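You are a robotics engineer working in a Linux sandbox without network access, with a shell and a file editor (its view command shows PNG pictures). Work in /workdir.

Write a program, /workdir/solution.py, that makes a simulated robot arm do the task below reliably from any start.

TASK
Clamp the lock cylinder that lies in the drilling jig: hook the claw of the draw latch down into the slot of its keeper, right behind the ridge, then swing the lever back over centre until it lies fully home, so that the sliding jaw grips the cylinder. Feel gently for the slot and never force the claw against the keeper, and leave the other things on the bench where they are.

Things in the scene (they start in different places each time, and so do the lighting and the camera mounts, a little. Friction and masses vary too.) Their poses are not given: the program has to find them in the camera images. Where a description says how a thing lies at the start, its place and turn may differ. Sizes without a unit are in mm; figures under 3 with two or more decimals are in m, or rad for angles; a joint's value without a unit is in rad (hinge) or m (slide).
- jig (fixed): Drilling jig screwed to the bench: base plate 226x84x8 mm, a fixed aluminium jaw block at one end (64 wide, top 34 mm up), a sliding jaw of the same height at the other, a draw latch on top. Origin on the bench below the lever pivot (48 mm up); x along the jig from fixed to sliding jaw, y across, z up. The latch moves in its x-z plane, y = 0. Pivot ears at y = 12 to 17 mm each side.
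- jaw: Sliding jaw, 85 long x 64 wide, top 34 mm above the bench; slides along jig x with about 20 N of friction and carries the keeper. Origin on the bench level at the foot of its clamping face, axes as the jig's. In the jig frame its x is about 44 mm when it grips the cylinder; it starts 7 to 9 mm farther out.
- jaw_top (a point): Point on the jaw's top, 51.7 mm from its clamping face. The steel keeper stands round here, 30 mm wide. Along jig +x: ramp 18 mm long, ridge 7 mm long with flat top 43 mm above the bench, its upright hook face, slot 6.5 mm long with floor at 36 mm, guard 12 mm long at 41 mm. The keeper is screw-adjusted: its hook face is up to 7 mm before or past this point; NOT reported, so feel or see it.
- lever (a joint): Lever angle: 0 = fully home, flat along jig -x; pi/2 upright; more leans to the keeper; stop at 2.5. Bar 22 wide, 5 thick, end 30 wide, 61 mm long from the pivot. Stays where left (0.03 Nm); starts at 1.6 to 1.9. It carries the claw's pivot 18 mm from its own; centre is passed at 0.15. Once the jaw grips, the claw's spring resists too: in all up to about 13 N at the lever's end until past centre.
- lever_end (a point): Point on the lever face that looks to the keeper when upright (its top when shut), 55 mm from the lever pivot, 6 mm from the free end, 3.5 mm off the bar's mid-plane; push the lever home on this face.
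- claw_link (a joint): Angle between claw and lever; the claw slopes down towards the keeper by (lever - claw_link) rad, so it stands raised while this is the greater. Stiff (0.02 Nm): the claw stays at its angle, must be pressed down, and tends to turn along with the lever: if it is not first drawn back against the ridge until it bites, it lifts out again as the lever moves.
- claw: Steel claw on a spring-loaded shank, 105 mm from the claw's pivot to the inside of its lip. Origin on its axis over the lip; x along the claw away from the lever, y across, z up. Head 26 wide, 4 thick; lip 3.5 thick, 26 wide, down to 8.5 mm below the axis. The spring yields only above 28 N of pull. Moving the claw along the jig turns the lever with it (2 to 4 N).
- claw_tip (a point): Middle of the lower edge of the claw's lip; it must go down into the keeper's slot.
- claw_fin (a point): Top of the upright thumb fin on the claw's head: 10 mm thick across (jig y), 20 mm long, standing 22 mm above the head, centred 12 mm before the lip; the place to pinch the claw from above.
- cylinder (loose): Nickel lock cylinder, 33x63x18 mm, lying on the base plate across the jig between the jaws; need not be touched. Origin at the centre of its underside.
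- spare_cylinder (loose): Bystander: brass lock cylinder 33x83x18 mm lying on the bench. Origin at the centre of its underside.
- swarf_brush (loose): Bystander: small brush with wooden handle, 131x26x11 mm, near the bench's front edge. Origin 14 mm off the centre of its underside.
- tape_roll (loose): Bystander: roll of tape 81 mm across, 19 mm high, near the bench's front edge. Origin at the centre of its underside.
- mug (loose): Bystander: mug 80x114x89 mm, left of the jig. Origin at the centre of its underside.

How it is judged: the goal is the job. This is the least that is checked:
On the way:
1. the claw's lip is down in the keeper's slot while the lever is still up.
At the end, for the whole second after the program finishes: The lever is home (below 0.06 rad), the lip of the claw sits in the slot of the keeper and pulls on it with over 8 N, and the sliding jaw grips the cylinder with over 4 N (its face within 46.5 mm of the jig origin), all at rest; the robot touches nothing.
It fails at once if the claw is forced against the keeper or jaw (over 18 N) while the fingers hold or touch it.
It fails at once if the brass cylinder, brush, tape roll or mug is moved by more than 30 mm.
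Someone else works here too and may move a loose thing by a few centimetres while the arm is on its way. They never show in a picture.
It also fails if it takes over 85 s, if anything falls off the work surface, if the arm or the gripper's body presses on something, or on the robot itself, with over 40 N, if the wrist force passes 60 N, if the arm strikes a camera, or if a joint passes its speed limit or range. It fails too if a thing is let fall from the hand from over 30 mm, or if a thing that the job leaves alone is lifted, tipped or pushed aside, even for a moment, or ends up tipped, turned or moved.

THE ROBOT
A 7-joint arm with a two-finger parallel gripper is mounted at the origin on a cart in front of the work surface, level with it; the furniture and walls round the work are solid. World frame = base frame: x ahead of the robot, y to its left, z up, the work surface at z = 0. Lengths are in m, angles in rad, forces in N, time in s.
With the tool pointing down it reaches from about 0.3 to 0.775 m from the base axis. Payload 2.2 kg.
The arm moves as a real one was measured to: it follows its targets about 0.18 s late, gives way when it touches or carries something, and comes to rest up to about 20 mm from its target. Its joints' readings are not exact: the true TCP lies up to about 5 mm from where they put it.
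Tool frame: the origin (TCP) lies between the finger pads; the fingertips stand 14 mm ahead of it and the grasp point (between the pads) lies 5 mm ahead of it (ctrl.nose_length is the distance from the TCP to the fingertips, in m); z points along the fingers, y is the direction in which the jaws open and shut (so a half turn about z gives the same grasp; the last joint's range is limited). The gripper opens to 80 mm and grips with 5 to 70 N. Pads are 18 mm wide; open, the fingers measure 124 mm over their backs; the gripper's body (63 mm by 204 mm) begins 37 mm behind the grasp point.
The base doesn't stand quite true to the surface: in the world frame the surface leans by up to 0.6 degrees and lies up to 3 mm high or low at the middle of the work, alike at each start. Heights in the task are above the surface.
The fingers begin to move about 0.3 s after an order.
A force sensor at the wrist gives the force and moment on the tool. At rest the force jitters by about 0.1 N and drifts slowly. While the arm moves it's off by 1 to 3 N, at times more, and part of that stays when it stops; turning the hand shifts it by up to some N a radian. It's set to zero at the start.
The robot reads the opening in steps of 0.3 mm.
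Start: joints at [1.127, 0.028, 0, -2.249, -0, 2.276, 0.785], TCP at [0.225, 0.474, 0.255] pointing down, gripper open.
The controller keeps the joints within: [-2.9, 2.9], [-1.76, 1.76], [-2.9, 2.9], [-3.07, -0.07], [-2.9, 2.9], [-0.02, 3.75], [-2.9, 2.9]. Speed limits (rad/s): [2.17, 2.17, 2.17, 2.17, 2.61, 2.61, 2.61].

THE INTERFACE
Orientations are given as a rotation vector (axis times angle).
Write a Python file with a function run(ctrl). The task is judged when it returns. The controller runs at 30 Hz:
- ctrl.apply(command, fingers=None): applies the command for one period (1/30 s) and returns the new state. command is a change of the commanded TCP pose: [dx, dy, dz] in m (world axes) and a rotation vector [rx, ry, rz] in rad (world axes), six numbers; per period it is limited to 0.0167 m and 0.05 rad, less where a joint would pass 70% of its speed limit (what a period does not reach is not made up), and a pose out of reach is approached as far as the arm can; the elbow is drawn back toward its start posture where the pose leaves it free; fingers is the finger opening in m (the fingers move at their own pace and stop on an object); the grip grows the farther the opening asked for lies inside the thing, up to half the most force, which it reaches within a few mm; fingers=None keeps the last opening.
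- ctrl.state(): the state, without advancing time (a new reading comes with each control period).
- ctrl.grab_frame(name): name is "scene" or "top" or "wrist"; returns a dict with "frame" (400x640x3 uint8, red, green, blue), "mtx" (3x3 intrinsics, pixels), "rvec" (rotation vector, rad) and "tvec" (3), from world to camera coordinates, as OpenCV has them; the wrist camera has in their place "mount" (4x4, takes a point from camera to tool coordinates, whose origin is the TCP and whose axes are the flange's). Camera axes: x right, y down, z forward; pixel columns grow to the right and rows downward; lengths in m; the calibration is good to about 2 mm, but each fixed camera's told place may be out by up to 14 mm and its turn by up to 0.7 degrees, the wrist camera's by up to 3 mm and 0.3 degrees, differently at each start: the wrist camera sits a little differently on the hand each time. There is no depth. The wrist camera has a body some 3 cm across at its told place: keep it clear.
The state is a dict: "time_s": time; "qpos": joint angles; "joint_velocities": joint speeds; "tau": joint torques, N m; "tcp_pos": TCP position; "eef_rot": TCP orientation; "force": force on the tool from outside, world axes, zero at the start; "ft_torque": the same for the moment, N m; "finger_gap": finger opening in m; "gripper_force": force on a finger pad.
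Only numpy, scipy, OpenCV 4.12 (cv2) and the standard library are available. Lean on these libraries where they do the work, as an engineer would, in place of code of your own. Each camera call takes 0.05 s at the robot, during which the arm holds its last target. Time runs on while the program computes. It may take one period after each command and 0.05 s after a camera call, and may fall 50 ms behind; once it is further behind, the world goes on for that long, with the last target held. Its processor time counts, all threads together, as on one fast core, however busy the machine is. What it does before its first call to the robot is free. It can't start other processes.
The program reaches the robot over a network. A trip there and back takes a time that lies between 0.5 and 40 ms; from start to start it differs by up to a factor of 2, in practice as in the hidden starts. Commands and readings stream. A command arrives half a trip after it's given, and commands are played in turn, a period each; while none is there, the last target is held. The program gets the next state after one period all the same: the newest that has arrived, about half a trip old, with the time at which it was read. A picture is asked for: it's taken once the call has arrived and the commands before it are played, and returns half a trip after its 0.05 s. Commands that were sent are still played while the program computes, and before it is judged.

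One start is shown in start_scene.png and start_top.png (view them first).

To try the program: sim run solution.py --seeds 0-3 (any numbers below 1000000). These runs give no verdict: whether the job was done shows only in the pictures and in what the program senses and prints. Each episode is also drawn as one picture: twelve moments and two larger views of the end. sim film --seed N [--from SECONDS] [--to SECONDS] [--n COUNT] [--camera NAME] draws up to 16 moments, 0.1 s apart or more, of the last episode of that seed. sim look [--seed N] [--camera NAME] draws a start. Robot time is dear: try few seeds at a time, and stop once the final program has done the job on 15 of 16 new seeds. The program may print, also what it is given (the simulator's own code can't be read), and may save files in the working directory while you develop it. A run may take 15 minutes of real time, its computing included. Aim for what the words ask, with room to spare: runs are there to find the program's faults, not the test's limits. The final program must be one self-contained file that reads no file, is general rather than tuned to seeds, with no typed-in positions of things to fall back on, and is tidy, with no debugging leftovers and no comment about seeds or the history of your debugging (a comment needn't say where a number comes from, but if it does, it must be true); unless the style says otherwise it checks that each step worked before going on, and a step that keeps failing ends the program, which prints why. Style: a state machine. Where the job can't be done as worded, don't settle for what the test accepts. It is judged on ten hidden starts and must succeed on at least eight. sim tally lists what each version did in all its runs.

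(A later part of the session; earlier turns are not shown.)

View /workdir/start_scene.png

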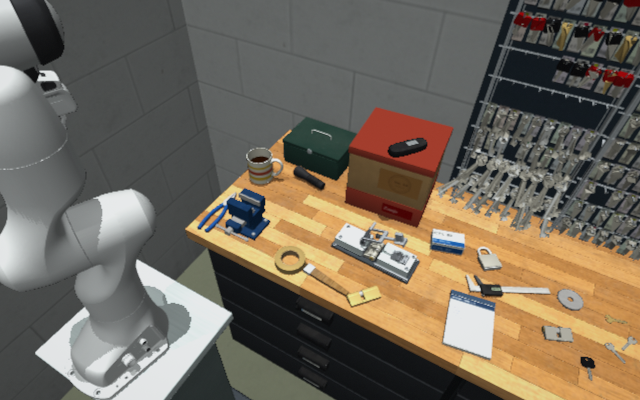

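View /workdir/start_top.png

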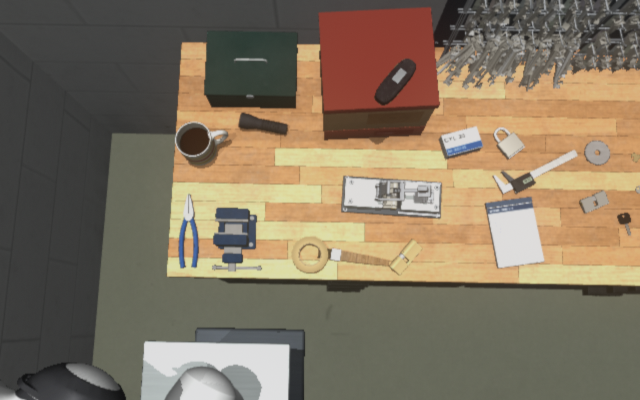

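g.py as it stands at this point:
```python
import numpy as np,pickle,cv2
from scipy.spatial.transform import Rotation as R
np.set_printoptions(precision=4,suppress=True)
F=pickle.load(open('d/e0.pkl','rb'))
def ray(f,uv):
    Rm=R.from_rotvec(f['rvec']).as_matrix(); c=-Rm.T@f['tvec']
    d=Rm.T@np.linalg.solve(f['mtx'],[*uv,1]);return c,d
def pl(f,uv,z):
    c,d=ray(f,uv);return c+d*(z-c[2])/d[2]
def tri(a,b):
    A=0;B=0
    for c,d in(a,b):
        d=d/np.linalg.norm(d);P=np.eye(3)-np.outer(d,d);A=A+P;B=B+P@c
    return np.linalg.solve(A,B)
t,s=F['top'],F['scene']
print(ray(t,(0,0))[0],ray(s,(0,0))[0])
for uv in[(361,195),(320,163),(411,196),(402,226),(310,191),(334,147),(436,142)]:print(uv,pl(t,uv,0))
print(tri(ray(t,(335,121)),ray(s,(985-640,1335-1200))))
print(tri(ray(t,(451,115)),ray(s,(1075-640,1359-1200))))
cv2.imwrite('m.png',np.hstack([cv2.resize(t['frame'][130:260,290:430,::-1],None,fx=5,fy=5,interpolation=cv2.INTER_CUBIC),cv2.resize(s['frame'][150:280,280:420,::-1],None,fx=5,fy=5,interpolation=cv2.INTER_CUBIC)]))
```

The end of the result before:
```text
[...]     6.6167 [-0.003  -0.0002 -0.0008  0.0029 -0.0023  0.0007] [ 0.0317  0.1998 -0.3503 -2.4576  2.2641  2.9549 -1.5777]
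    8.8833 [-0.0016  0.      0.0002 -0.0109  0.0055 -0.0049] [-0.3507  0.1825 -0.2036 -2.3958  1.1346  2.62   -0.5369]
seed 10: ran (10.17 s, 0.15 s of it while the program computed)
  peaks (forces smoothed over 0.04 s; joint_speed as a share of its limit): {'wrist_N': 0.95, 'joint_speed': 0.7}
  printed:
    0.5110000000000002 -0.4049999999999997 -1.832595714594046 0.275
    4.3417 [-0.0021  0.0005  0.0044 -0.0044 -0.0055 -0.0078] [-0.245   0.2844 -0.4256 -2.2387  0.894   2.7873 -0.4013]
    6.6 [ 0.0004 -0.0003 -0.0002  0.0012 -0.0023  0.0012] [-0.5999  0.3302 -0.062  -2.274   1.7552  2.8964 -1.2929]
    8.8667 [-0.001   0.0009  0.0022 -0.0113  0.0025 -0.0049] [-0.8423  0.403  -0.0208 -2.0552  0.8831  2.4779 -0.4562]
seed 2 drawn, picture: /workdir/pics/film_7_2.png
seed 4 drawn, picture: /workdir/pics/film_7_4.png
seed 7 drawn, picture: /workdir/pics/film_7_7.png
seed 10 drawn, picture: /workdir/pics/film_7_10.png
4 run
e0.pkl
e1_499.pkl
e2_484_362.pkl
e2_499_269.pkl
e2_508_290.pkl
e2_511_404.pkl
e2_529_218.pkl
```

```bash
cd /workdir; python3 -c "
import cv2,numpy as np,pickle,glob
rows=[]
for n in sorted(glob.glob('d/e2*')):
    top,w0,V,log,o,yaw=pickle.load(open(n,'rb'))
    rows.append(np.hstack([v[0]['frame'][...,::-1] for v in V[:3]]))
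cv2.imwrite('m.png',np.vstack(rows))
top,w0,V,log,o,yaw=pickle.load(open('d/e2_508_290.pkl','rb'))
cv2.imwrite('m2.png',cv2.resize(V[3][0]['frame'][...,::-1],None,fx=2,fy=2))
np.set_printoptions(precision=1,suppress=True,linewidth=160)
p0=log[250,1:4]
for l in log[240:640:4]: print('%.2f'%l[0],(l[1:4]-p0)*1e3,l[7:13]*1e3,l[13:16]*1e3,l[19:22])
"
```

View /workdir/m.png

View /workdir/m2.png

View /workdir/pics/film_3_0.png

```text
8.43 [0. 0. 0.] [  2.   -2.1   1.5 -12.    5.1 -10. ] [ -4.   -0.8 -31.9] [ 0.5 -2.3  0.9]
8.57 [0. 0. 0.] [  1.4   0.5   0.2 -11.7   5.4  -8.4] [ -3.7   1.2 -32.7] [ 1.4 -2.2  0.7]
8.70 [0. 0. 0.] [ -0.5   0.1  -0.5 -11.4   6.5  -7.4] [ -5.2   1.1 -33.4] [ 1.1 -2.2  0.9]
8.90 [-0. -0.  0.] [-2.  -1.  -0.3 -8.8  6.3 -6.9] [ -6.9  -0.1 -33.4] [ 1.2 -2.   0.7]
9.03 [-0.4 -1.   0. ] [-1.3  0.2 -0.1 -6.9  5.2 -5.5] [ -7.1   0.7 -33.3] [ 1.1 -2.4  1.5]
9.17 [-1.1 -3.   0. ] [-0.5  1.1  0.1 -6.6  4.6 -4.5] [ -6.7   1.7 -33.1] [ 1.2 -2.1  0.8]
9.30 [-2.  -5.3  0. ] [-0.6  0.3  0.3 -5.6  3.4 -3.8] [ -7.    1.4 -32.8] [ 1.3 -2.1  0.9]
9.43 [-2.8 -7.4  0. ] [-0.8 -0.9  0.5 -4.6  1.7 -3.7] [ -7.4   0.3 -32.5] [ 1.3 -1.7  1.2]
9.57 [-3.4 -8.9  0. ] [ 0.2 -0.9  0.7 -3.8  0.2 -3.1] [ -6.8  -0.2 -32.1] [ 1.4 -2.2  1. ]
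9.70 [-3.6 -9.3  0. ] [ 1.6 -0.2  0.9 -2.9 -1.1 -1.7] [ -5.2   0.2 -31.6] [ 1.1 -2.2  0.8]
9.83 [-3.6 -9.3  0. ] [ 1.5 -0.   0.6 -3.1 -0.8 -1.3] [ -4.6   0.3 -31.6] [ 1.1 -2.1  1.1]
9.97 [-3.6 -9.3  0. ] [ 0.2 -0.4  0.1 -3.4  0.1 -1.8] [ -5.3  -0.1 -31.9] [ 0.7 -2.1  0.6]
10.10 [-3.6 -9.3  0. ] [-0.6 -0.8 -0.1 -2.4  0.2 -1.9] [ -6.1  -0.7 -32. ] [ 1.2 -2.   1. ]
10.23 [-3.6 -9.3  0. ] [-0.3 -0.3 -0.  -1.9  0.4 -1.6] [ -6.1  -0.5 -32. ] [ 0.9 -1.9  0.8]
10.37 [-3.6 -9.3  0. ] [ 0.3  0.5  0.1 -1.9  0.6 -1. ] [ -5.6   0.2 -31.9] [ 1.  -2.2  0.9]
10.50 [-3.6 -9.3 -0.1] [ 0.2  0.6  0.1 -1.7  0.7 -0.7] [ -5.5   0.5 -31.9] [ 1.2 -1.9  1.2]
10.63 [-3.6 -9.3 -1.7] [-0.5 -0.  -0.  -1.3  0.6 -0.7] [ -6.2   0.1 -31.9] [ 1.5 -2.2  1.1]
10.77 [-3.6 -9.3 -4.7] [-0.9 -0.3 -0.7 -0.9  1.2 -0.5] [ -6.9  -0.2 -32.6] [ 1.1 -1.9  1.1]
10.90 [-3.6 -9.3 -8.4] [-0.6  0.2 -2.9 -1.4  1.8  1.3] [ -7.    0.2 -35.2] [ 1.5 -2.1  1.2]
11.03 [ -3.6  -9.3 -11.9] [ 0.3  0.4 -3.7 -2.6 -1.8  3.8] [ -6.3   0.5 -37.3] [ 1.4 -2.6  1.3]
11.17 [ -3.6  -9.3 -14.4] [  1.4  -0.6  -1.6  -4.8 -10.5   5.5] [ -5.   -0.3 -36.7] [ 0.3 -1.7  0.5]
11.30 [ -3.6  -9.3 -15. ] [  1.7  -2.1   0.9  -8.1 -16.4   9.1] [ -4.   -2.2 -34.6] [ 0.8 -2.1  0.7]
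11.43 [ -3.6  -9.3 -15. ] [  0.8  -1.9   1.1  -7.8 -15.4   8. ] [ -4.3  -2.9 -33.9] [ 1.4 -2.   0.1]
11.57 [ -3.6  -9.3 -15. ] [  0.    0.1  -0.1  -5.2 -11.1   7.1] [ -4.8  -1.5 -34.7] [ 1.2 -1.9  1. ]
11.70 [ -3.6  -9.3 -15. ] [ 0.   1.  -0.5 -4.3 -7.5  6.6] [ -4.8  -0.5 -35.3] [ 1.  -2.2  0.9]
11.83 [ -3.6  -9.3 -15. ] [-0.5  0.5 -0.6 -4.3 -4.6  5.2] [ -5.3  -0.6 -35.5] [ 1.1 -2.1  0.7]
11.97 [ -3.6  -9.3 -15. ] [-1.   0.  -0.5 -3.3 -3.7  4. ] [ -6.1  -0.9 -35.7] [ 1.4 -1.8  0.7]
12.10 [ -3.6  -9.3 -15. ] [-1.   0.1 -0.3 -2.6 -3.2  3.3] [ -6.5  -0.9 -35.7] [ 1.3 -2.   0.6]
12.23 [ -3.2  -8.3 -15. ] [-0.5  0.7 -0.2 -2.3 -2.4  3. ] [ -6.3  -0.2 -35.7] [ 1.2 -1.8  0.9]
12.37 [ -2.4  -6.4 -15. ] [-0.4  1.1 -0.2 -2.2 -1.3  2.9] [ -6.4   0.5 -35.7] [ 1.2 -1.8  0.7]
12.50 [ -1.6  -4.1 -15. ] [-1.1  1.4 -0.3 -1.7  0.1  2.7] [ -7.3   1.2 -36. ] [ 1.3 -1.6  0.9]
12.63 [ -0.7  -1.9 -15. ] [-2.3  1.4 -0.4 -1.1  1.6  2.3] [ -9.    1.8 -36.2] [ 0.9 -1.7  1.3]
12.77 [ -0.2  -0.4 -15. ] [-2.8  1.5 -0.1 -0.7  2.5  1.9] [-10.5   2.5 -36.1] [ 1.2 -1.9  1. ]
12.90 [  0.   0. -15.] [-2.   1.3  1.  -1.   1.2  1.6] [-10.8   2.9 -35. ] [ 1.1 -1.8  0.8]
13.03 [  0.   0. -15.] [-1.1  1.   1.9 -1.3 -0.6  1. ] [-10.6   3.1 -33.6] [ 1.3 -2.1  1. ]
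13.17 [  0.   0. -15.] [-1.2  0.8  1.9 -1.2 -0.6  0.8] [-11.1   3.3 -32.8] [ 1.3 -1.9  1.2]
13.30 [  0.   0. -15.] [-1.2  0.8  1.9 -1.3 -0.2  1.2] [-11.7   3.6 -32.1] [ 1.3 -2.3  0.6]
13.43 [  0.   0. -15.] [-1.1  1.   1.8 -1.6  0.1  1.7] [-12.    4.2 -31.3] [ 0.9 -1.9  1.1]
13.57 [  0.   0. -15.] [-1.1  1.   1.8 -1.7  0.4  2. ] [-12.5   4.6 -30.7] [ 0.9 -2.   0.9]
13.70 [  0.    0.  -14.9] [-1.2  0.9  1.8 -1.6  0.5  1.9] [-13.    4.9 -29.9] [ 1.2 -2.1  0.8]
13.83 [  0.    0.  -13.3] [-1.1  0.7  1.9 -1.6  0.5  1.9] [-13.5   5.  -29.1] [ 0.9 -2.1  0.8]
13.97 [  0.    0.  -10.3] [-0.9  0.7  1.8 -1.   1.3  2.2] [-13.7   5.3 -28.5] [ 0.6 -2.   1.2]
14.10 [ 0.   0.  -6.6] [-0.8  0.9  1.9  1.7  4.   2.4] [-14.    5.8 -27.7] [ 0.9 -1.7  1.4]
14.23 [ 0.   0.  -3.1] [-0.8  1.2  1.5  7.6  7.5 -0.4] [-14.3   6.4 -27.3] [ 0.9 -1.9  0.8]
14.37 [ 0.   0.  -0.6] [-0.4  1.4  0.9 16.1  8.1 -7.7] [-14.1   7.1 -27.4] [ 1.  -2.   0.9]
14.50 [0. 0. 0.] [ 0.1  1.3  0.2 18.6  6.2 -6.4] [-13.8   7.6 -27.7] [ 1.3 -1.5  1.3]
14.63 [0. 0. 0.] [ 0.4  1.1 -0.4 18.4  4.7 -3. ] [-13.5   7.9 -28.2] [ 1.2 -2.3  0.8]
14.77 [0. 0. 0.] [ 0.5  0.5 -0.4 15.6  4.  -2.3] [-13.2   7.7 -28.5] [ 1.4 -1.8  1. ]
14.90 [0. 0. 0.] [ 0.5 -0.1 -0.2 12.8  3.3 -2.6] [-13.    7.3 -28.4] [ 1.1 -2.2  0.8]
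15.03 [0. 0. 0.] [ 0.5 -0.3 -0.1 11.   2.4 -2.4] [-12.8   7.  -28.4] [ 1.3 -2.1  0.9]
15.17 [0. 0. 0.] [ 0.6 -0.3 -0.1  9.3  1.6 -2. ] [-12.5   6.9 -28.4] [ 0.9 -1.9  0.9]
15.30 [-0. -0.  0.] [ 0.8 -0.2  0.   7.8  1.1 -1.7] [-11.3   6.7 -28.3] [ 1.2 -2.1  0.8]
15.43 [-0.4 -1.   0. ] [ 0.9 -0.4  0.1  5.9  0.4 -1.4] [-10.6   6.3 -28.2] [ 1.2 -2.   0.7]
15.57 [-1.1 -3.   0. ] [ 0.9 -1.   0.2  3.  -1.3 -1.2] [-10.1   4.9 -27.9] [ 1.4 -2.1  0.8]
15.70 [-2.  -5.3  0. ] [ 1.1 -1.6  0.3  2.9 -2.2 -1. ] [ -9.1   3.1 -27.6] [ 1.5 -1.8  1. ]
15.83 [-2.8 -7.4  0. ] [ 2.  -1.7  0.3  2.5 -3.3 -0.7] [ -6.7   1.7 -27.3] [ 1.3 -1.6  0.8]
15.97 [-3.4 -8.9  0. ] [ 1.9 -1.2 -0.7  2.  -1.7 -0.8] [ -5.5   1.6 -28.9] [ 1.3 -1.7  0.6]
16.10 [-3.6 -9.3  0. ] [ 0.7 -0.6 -2.3  2.3  1.6 -0.2] [ -6.5   1.9 -32.6] [ 1.7 -2.   1.1]
16.23 [-3.6 -9.3  0. ] [ 0.6 -0.8 -2.5  2.   2.   1.3] [ -6.3   1.2 -34.5] [ 1.3 -1.9  0.8]
16.37 [-3.6 -9.3  0. ] [ 1.2 -0.7 -1.4  0.6  0.6  2.4] [ -4.8   0.9 -34.2] [ 1.1 -2.5  1. ]
16.50 [-3.6 -9.3  0. ] [ 1.6 -0.8 -0.  -1.3 -1.2  2.7] [ -3.2   0.2 -32.5] [ 1.3 -1.8  0.6]
16.63 [-3.6 -9.3  0. ] [ 0.5 -0.7 -0.3 -0.3 -0.6  0.4] [ -4.1  -0.1 -32.9] [ 1.3 -1.8  0.8]
16.77 [-3.6 -9.3  0. ] [-0.5 -0.1 -1.3  1.6  1.3 -0.9] [ -5.8   0.6 -35.1] [ 1.  -1.9  0.8]
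16.90 [-3.6 -9.3 -0.1] [ 0.   0.4 -0.9  0.7  1.   0.6] [ -5.2   1.5 -35.2] [ 1.7 -1.9  1. ]
17.03 [-3.6 -9.3 -1.7] [ 0.5  0.4  0.4 -1.3 -0.5  1.4] [ -4.2   1.7 -33.4] [ 1.  -2.2  1.3]
17.17 [-3.6 -9.3 -4.7] [ 0.  -0.5  0.3 -2.5 -0.9 -0.3] [ -4.7   0.3 -33.1] [ 1.2 -1.9  1.2]
17.30 [-3.6 -9.3 -8.4] [-0.3 -1.2 -1.8 -3.4 -0.9 -1.4] [ -5.4  -1.4 -37. ] [ 0.9 -1.9  1.2]
17.43 [ -3.6  -9.3 -11.9] [ 1.  -1.  -2.3 -8.  -4.5  0.8] [ -3.2  -1.8 -39.2] [ 0.8 -2.2  0.4]
17.57 [ -3.6  -9.3 -14.4] [  1.8  -0.9   0.1 -15.9  -9.6   2.6] [ -0.9  -2.2 -36.3] [ 0.8 -0.8 -0.4]
17.70 [ -3.6  -9.3 -15. ] [ -0.2  -0.3   1.8 -14.3  -8.    1.5] [ -3.5  -1.7 -32.9] [ 0.7 -1.9  0.6]
17.83 [ -3.6  -9.3 -15. ] [-2.  -0.   1.2 -9.1 -5.7  0.2] [ -7.1  -1.4 -32.8] [ 1.2 -1.6  0.8]
17.97 [ -3.6  -9.3 -15. ] [-1.6  0.7  1.  -7.5 -3.7  0.8] [ -7.8  -0.  -32.4] [ 1.2 -1.6  1.2]
18.10 [ -3.6  -9.3 -15. ] [-0.5  2.2  0.9 -6.  -1.3  1.9] [ -6.8   3.3 -31.9] [ 1.1 -2.2  0.9]
18.23 [ -3.6  -9.3 -15. ] [-1.1  1.6  0.9 -6.2 -0.2  1.1] [ -8.    3.7 -31.4] [ 0.8 -2.6  0.6]
18.37 [ -3.6  -9.3 -15. ] [-2.7 -0.   0.6 -4.7  0.6 -0.9] [-11.9   1.6 -31.3] [ 1.4 -2.   1.1]
18.50 [ -3.6  -9.3 -15. ] [-2.4  0.5  0.5 -3.3  0.6  0.1] [-13.3   2.5 -31.1] [ 1.1 -2.2  0.9]
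18.63 [ -3.2  -8.3 -15. ] [-0.7  2.3  0.7 -2.   0.8  2. ] [-11.7   6.4 -30.4] [ 0.9 -2.   0.5]
18.77 [ -2.4  -6.4 -15. ] [-0.   2.1  1.3 -3.2  0.7  2.1] [-10.8   7.6 -28.7] [ 0.8 -2.2  1. ]
18.90 [ -1.6  -4.1 -15. ] [-1.1  0.5  1.5 -4.1  1.  -1.8] [-12.8   5.8 -27.4] [ 1.6 -1.9  0.7]
19.03 [ -0.7  -1.9 -15. ] [-1.2  0.7  0.5 -1.1  1.6 -4.3] [-13.8   6.4 -28.3] [ 1.2 -2.1  0.9]
19.17 [ -0.2  -0.4 -15. ] [ 0.5  1.8 -0.4 -0.8  2.4 -1.2] [-11.4   9.2 -29.8] [ 1.1 -2.2  1.2]
19.30 [  0.   0. -15.] [ 1.1  0.9 -0.  -2.5  2.4  1.4] [ -9.8   8.8 -29.4] [ 0.4 -2.   0.8]
19.43 [  0.   0. -15.] [-0.4 -1.3  0.3 -0.2  1.2 -2.9] [-11.8   5.2 -28.7] [ 1.3 -1.5  1. ]
19.57 [  0.   0. -15.] [-0.9 -1.7  0.2  1.7  0.9 -4. ] [-13.3   3.4 -28.7] [ 1.5 -2.1  1.1]
19.70 [  0.   0. -15.] [-0.4 -1.   0.2  2.2  0.6 -2.5] [-13.    3.5 -28.5] [ 1.3 -2.   0.7]
19.83 [  0.   0. -15.] [ 0.1 -0.3  0.3  2.5  0.3 -0.9] [-12.2   4.3 -28.3] [ 1.1 -2.   1. ]
19.97 [  0.   0. -15.] [ 0.2 -0.2  0.3  2.5  0.3 -0.8] [-12.    4.2 -28.1] [ 1.4 -2.1  1.1]
20.10 [  0.    0.  -14.9] [ 0.2 -0.2  0.3  2.5  0.3 -0.8] [-11.9   4.1 -27.9] [ 1.2 -2.   1. ]
20.23 [  0.    0.  -13.3] [ 0.1 -0.2  0.2  2.7  0.5 -0.8] [-11.9   4.  -28. ] [ 1.2 -2.   0.8]
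20.37 [  0.    0.  -10.3] [ 0.  -0.1  0.3  3.3  1.1 -0.8] [-12.    4.1 -27.6] [ 1.  -2.3  1. ]
20.50 [ 0.   0.  -6.6] [-0.4  0.4  1.1  5.7  3.3 -0.7] [-12.7   5.  -25.9] [ 1.1 -2.1  0.5]
20.63 [ 0.   0.  -3.1] [-1.   1.8  0.8 11.3  7.2 -0.5] [-14.2   7.9 -25.6] [ 1.4 -2.5  0.4]
20.77 [ 0.   0.  -0.6] [-0.9  2.4 -0.3 13.3  6.3  0.6] [-14.8  10.4 -27.2] [ 0.7 -2.1  0.8]
20.90 [0. 0. 0.] [-0.   0.2 -0.8  7.9  5.4  0.7] [-13.7   7.9 -28.4] [ 1.1 -1.9  0.6]
21.03 [0. 0. 0.] [ 0.9 -0.8 -0.7  6.2  4.5  0.1] [-11.8   5.9 -28.8] [ 1.1 -1.7  1. ]
21.17 [0. 0. 0.] [ 1.7  0.  -0.6  6.   1.6  0.1] [ -9.8   7.  -29.1] [ 1.3 -2.   1.1]
21.30 [0. 0. 0.] [ 1.8 -0.1 -0.5  4.3  0.9  0.5] [ -8.4   6.9 -29.3] [ 1.  -1.5  0.8]
21.43 [0. 0. 0.] [ 0.9 -1.2 -0.5  3.1  0.7 -0.3] [ -8.9   4.6 -29.7] [ 1.3 -1.7  0.9]
21.57 [0. 0. 0.] [ 0.6 -1.6 -0.5  2.8  0.3 -0.8] [ -8.9   2.9 -30. ] [ 1.5 -1.4  0.6]
21.70 [0. 0. 0.] [ 1.6 -0.5 -0.4  3.4 -0.7  0.1] [ -6.7   4.  -30.2] [ 0.9 -2.2  0.8]
```

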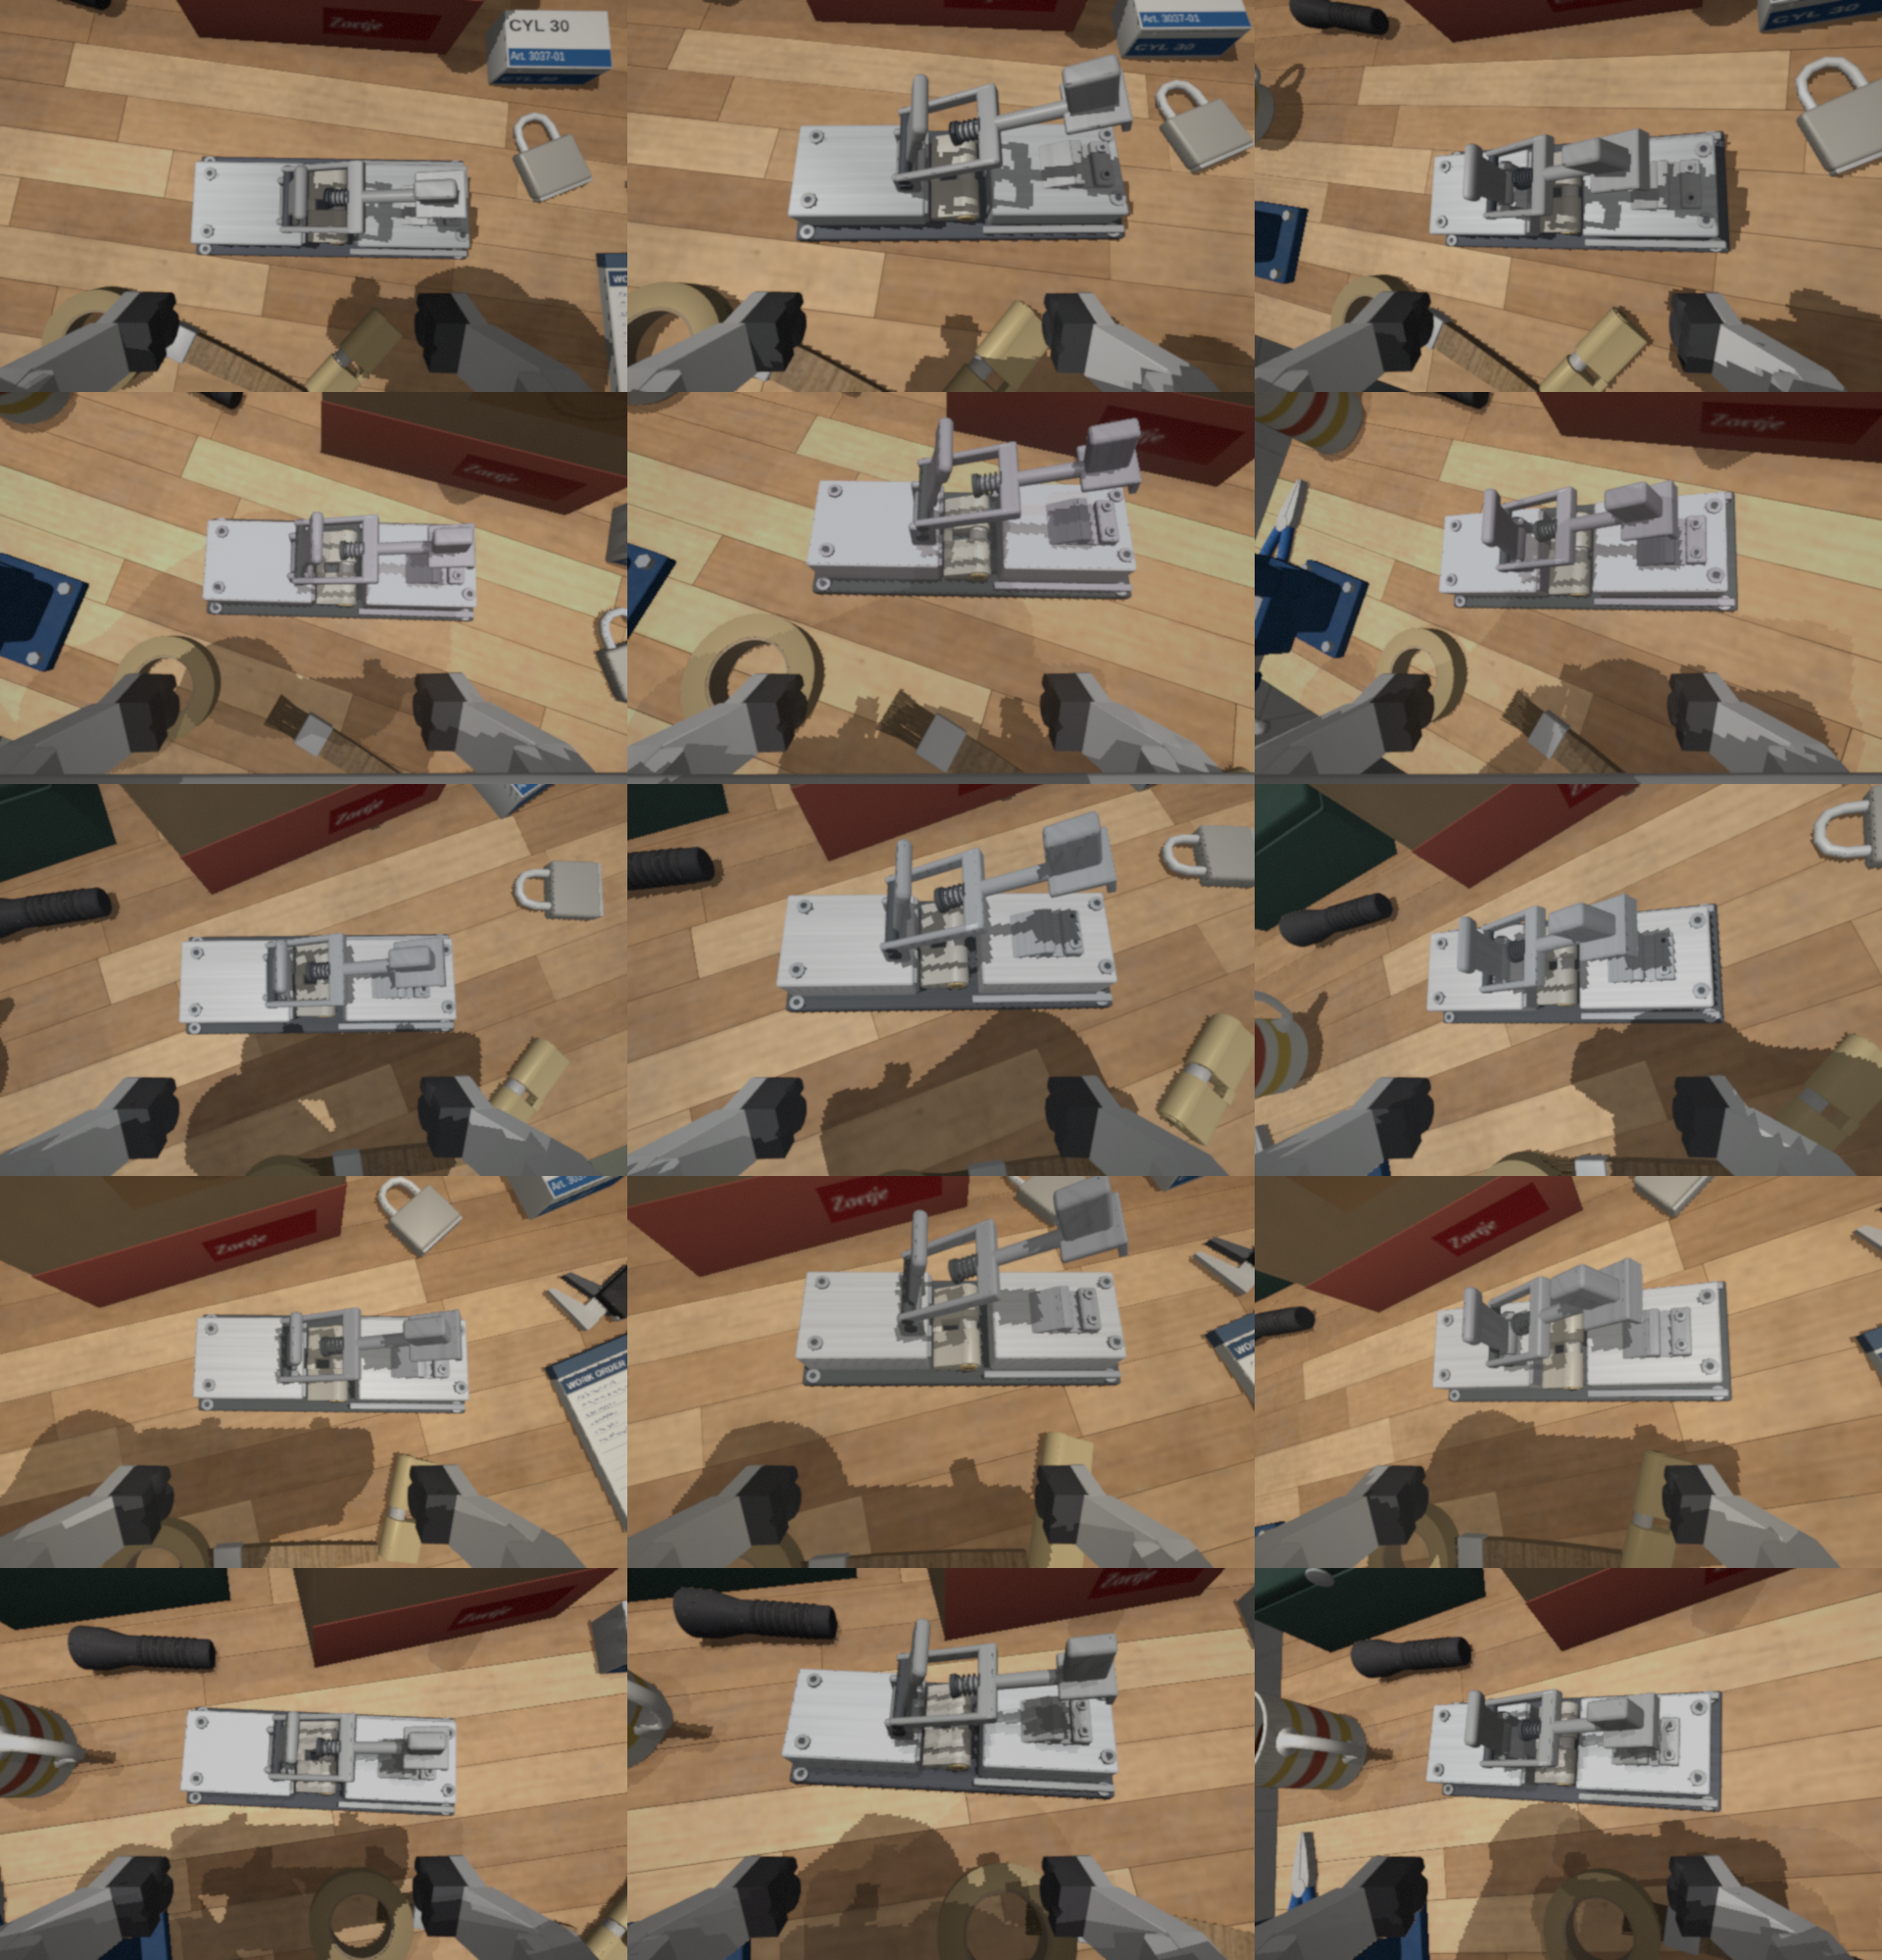

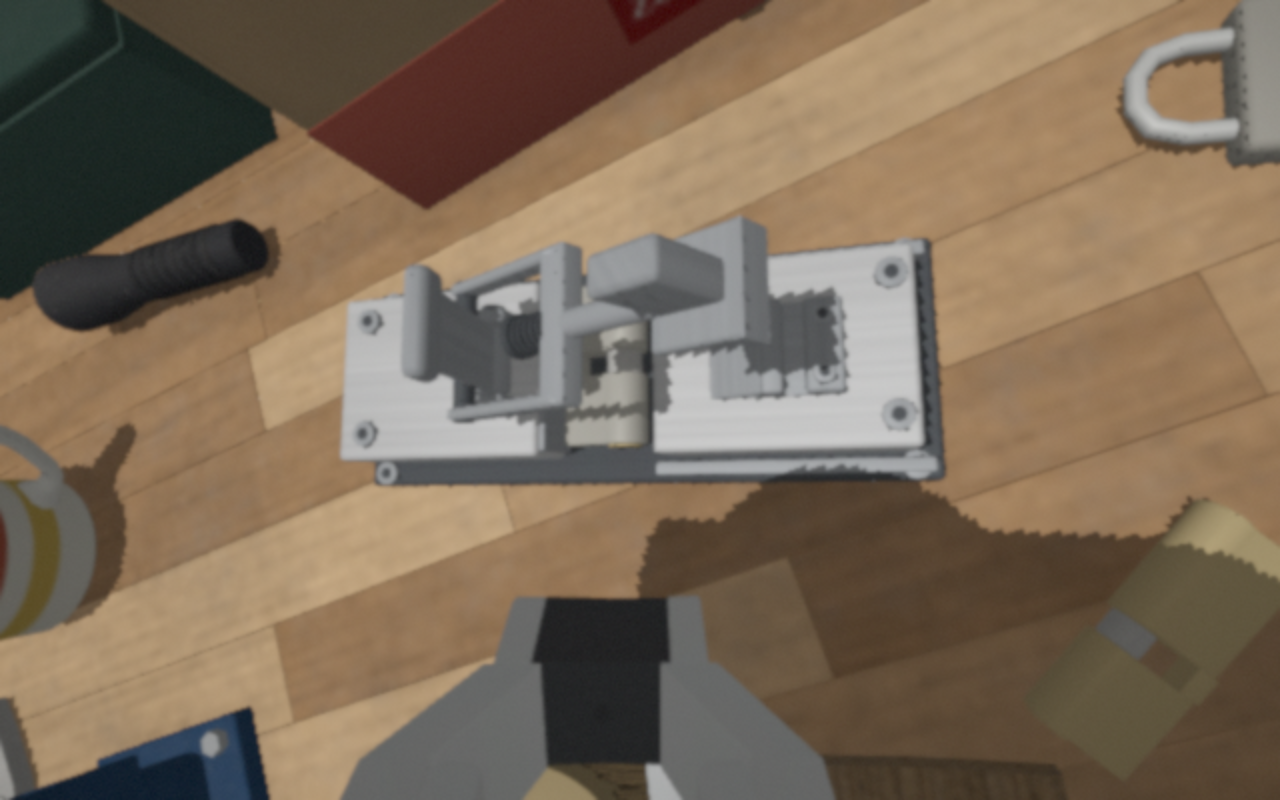

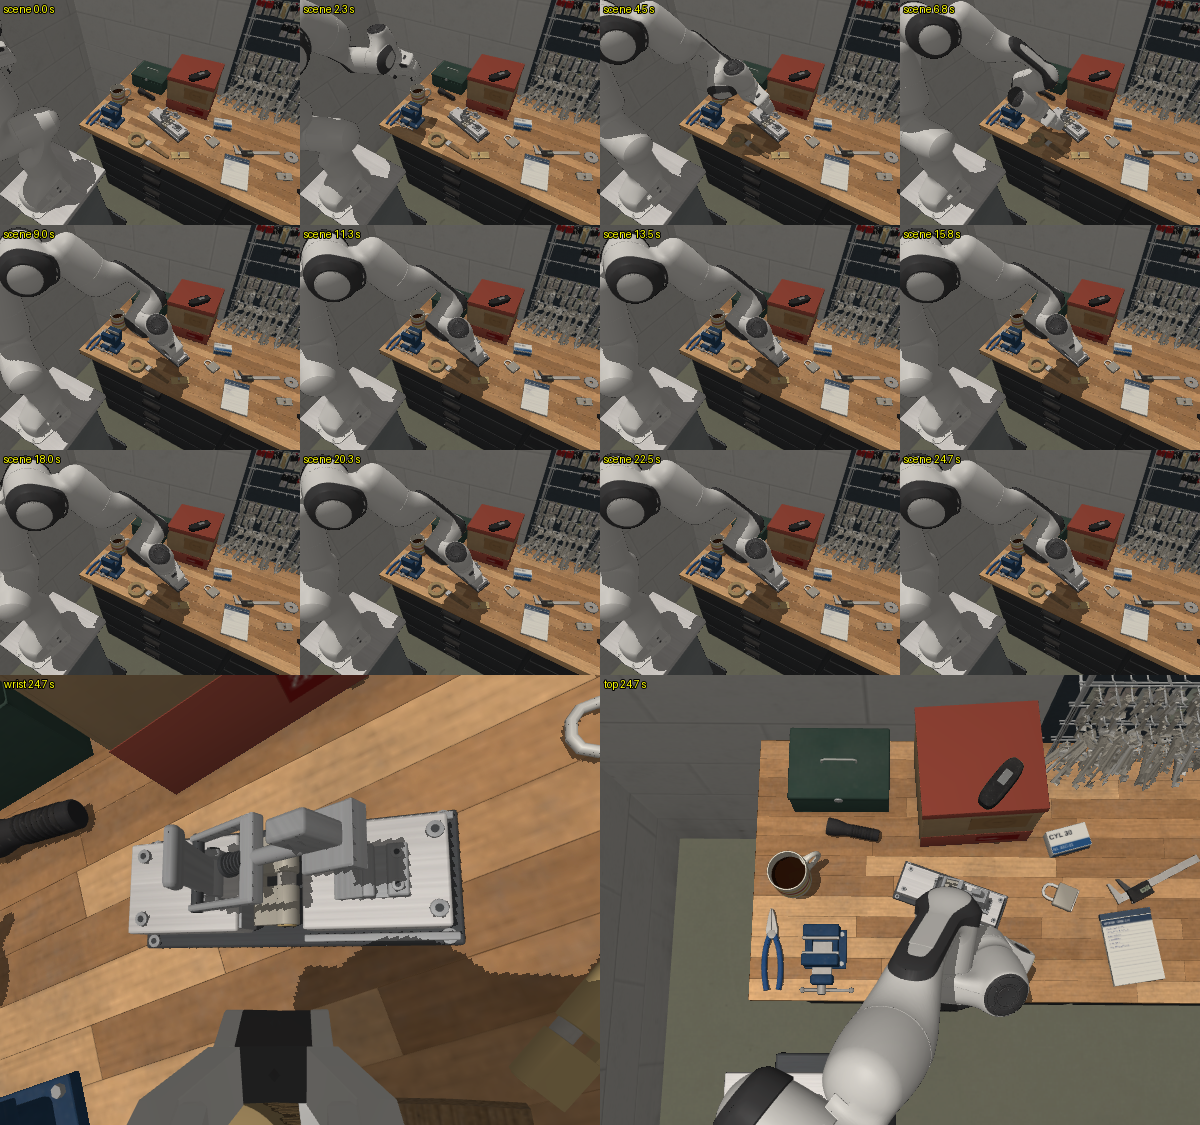

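```bash
cd /workdir; python3 -c "
import cv2,numpy as np,pickle
F=pickle.load(open('d/e0.pkl','rb'));t,s=F['top'],F['scene']
cv2.imwrite('m.png',np.hstack([cv2.resize(t['frame'][200:300,200:300,::-1],None,fx=8,fy=8,interpolation=cv2.INTER_CUBIC),cv2.resize(s['frame'][160:260,180:280,::-1],None,fx=8,fy=8,interpolation=cv2.INTER_CUBIC)]))
top,w0,V,log,o,yaw=pickle.load(open('d/e2_508_290.pkl','rb'))
cv2.imwrite('m2.png',np.vstack([cv2.resize((255*(V[i][0]['frame'][280:400,100:500,::-1]/255)**.6).astype('uint8'),None,fx=4,fy=4,interpolation=cv2.INTER_CUBIC) for i in(1,3)]));print(w0['mount'],w0['mtx'])
"
```

View /workdir/m.png

View /workdir/m2.png

```text
[[-5.74251676e-04 -9.45874542e-01 -3.24532003e-01  6.95589558e-02]
 [ 9.99999434e-01 -2.52521836e-04 -1.03348013e-03  8.05406619e-03]
 [ 8.95591124e-04 -3.24532413e-01  9.45874152e-01 -7.88962352e-02]
 [ 0.00000000e+00  0.00000000e+00  0.00000000e+00  1.00000000e+00]] [[335.54815614   0.         323.84694809]
 [  0.         335.54815614 199.32706081]
 [  0.           0.           1.        ]]
```

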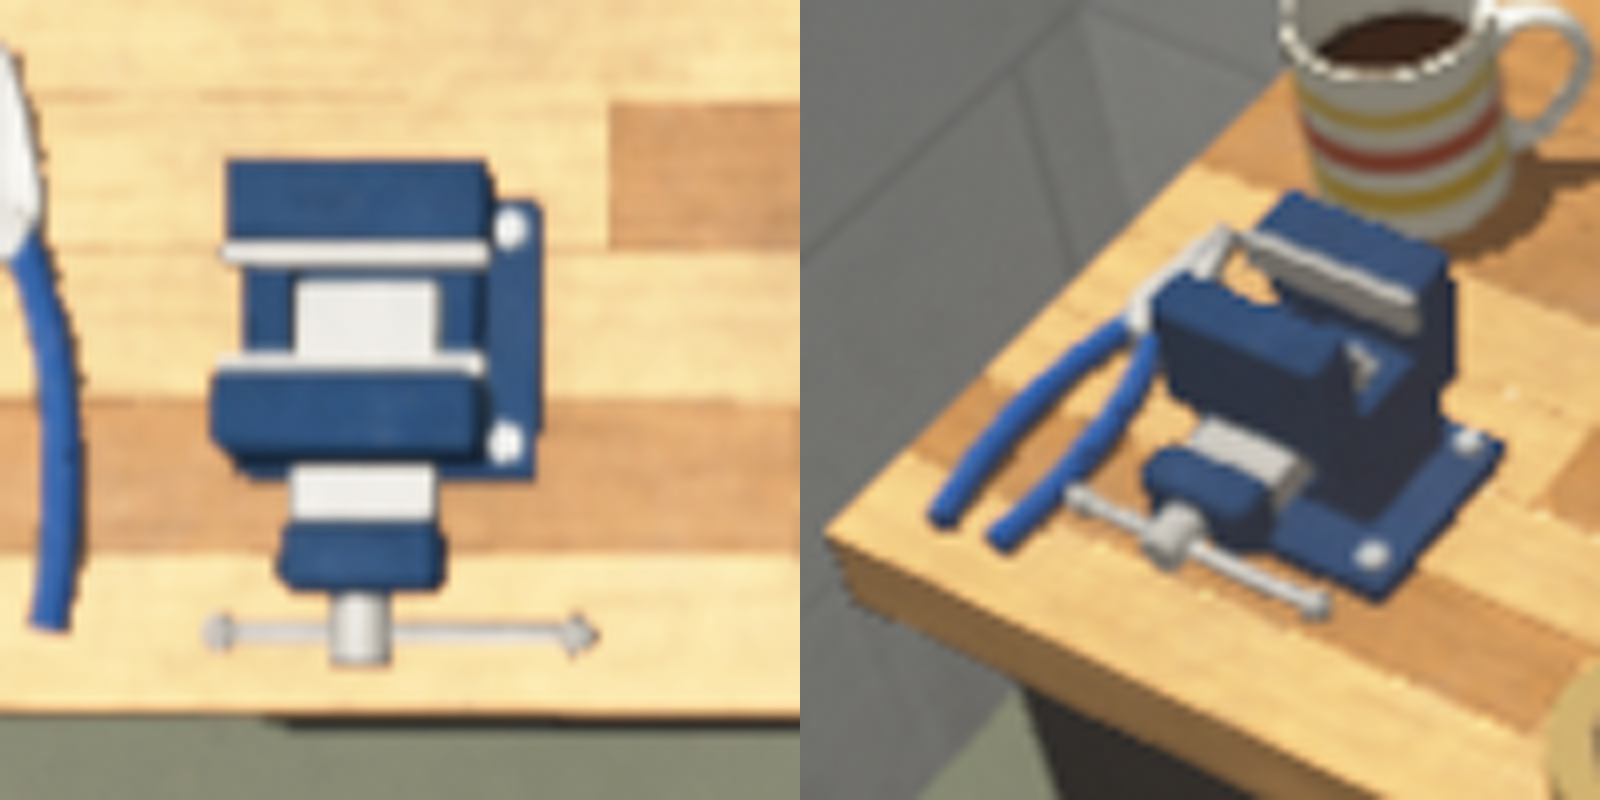

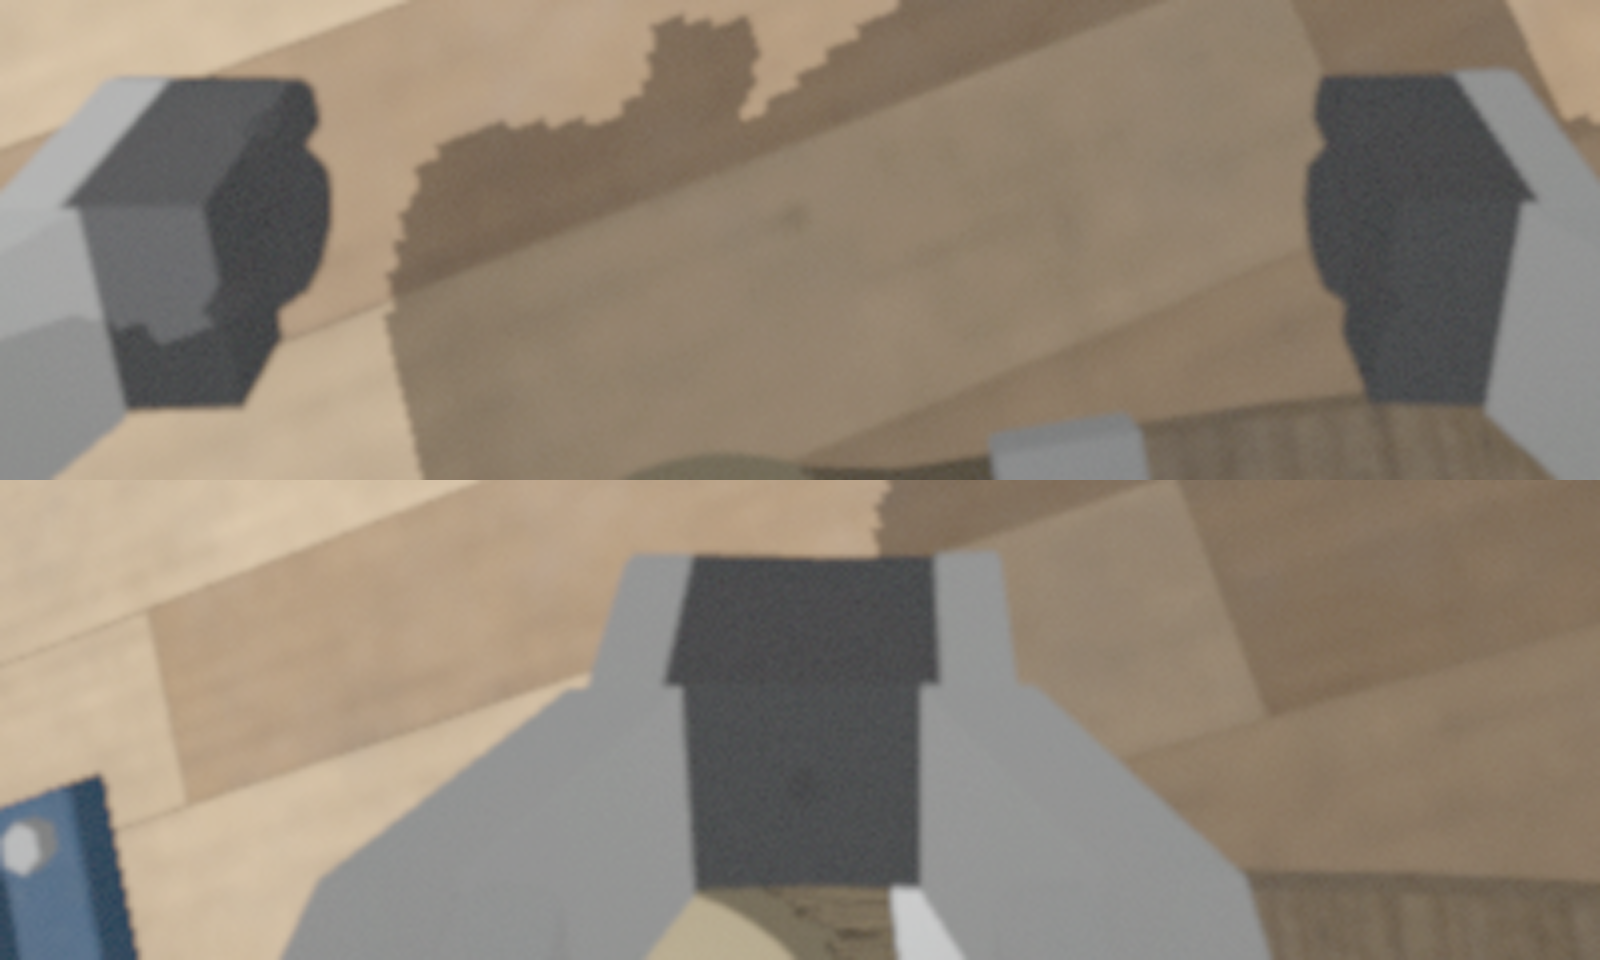

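```bash
cd /workdir; sed -i '/^print(ray/,$d' g.py; cat >> g.py <<'E'
for a,b in[((487,160),(1447,252)),((472,458),(1318,378))]:
    print(tri(ray(t,(200+a[0]/8,200+a[1]/8)),ray(s,(180+(b[0]-800)/8,160+b[1]/8))))
top,w0,V,log,o,yaw=pickle.load(open('d/e2_508_290.pkl','rb'))
M,K=w0['mount'],w0['mtx']
def bp(uv,ax,val):
    d=M[:3,:3]@np.linalg.solve(K,[100+uv[0]/4-.4,280+uv[1]%480/4-.4,1]);return (M[:3,3]+d*(val-M[ax,3])/d[ax])*1e3
for uv in[(633,555),(695,555),(935,555),(998,553),(665,683),(938,683),(590,685),(1016,683),(108,78),(170,80),(300,82),(1323,76),(1453,73),(1515,70)]:print(uv,bp(uv,0,.009))
for uv in[(330,200),(1305,200)]:print(bp(uv,2,.0136))
for uv in[(318,880),(1250,877),(695,888),(920,888)]:print(bp(uv,0,.0105))
E
python3 g.py
```

```text
[ 0.4377 -0.0677  0.1015]
[ 0.3598 -0.0678  0.1132]
(633, 555) [  9.     -11.7918   6.383 ]
(695, 555) [ 9.     -7.1563  6.3834]
(935, 555) [ 9.     10.784   6.3849]
(998, 553) [ 9.     15.5097  6.6335]
(665, 683) [ 9.     -7.132  -7.4064]
(938, 683) [ 9.     10.622  -7.4026]
(590, 685) [  9.     -11.9699  -7.5946]
(1016, 683) [ 9.     15.6935 -7.4015]
(108, 78) [  9.     -50.8544   6.0092]
(170, 80) [  9.     -46.1056   5.7642]
(300, 82) [  9.     -36.3334   5.5208]
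(1323, 76) [ 9.     39.7374  6.2638]
(1453, 73) [ 9.     49.5811  6.6364]
(1515, 70) [ 9.     54.3847  7.0112]
[ -8.4918 -39.7534  13.6   ]
[-8.4769 42.2102 13.6   ]
[ 10.5    -22.633  -24.1878]
[ 10.5    26.669 -23.979]
[ 10.5     -2.6312 -24.6848]
[ 10.5      9.1794 -24.6804]
```

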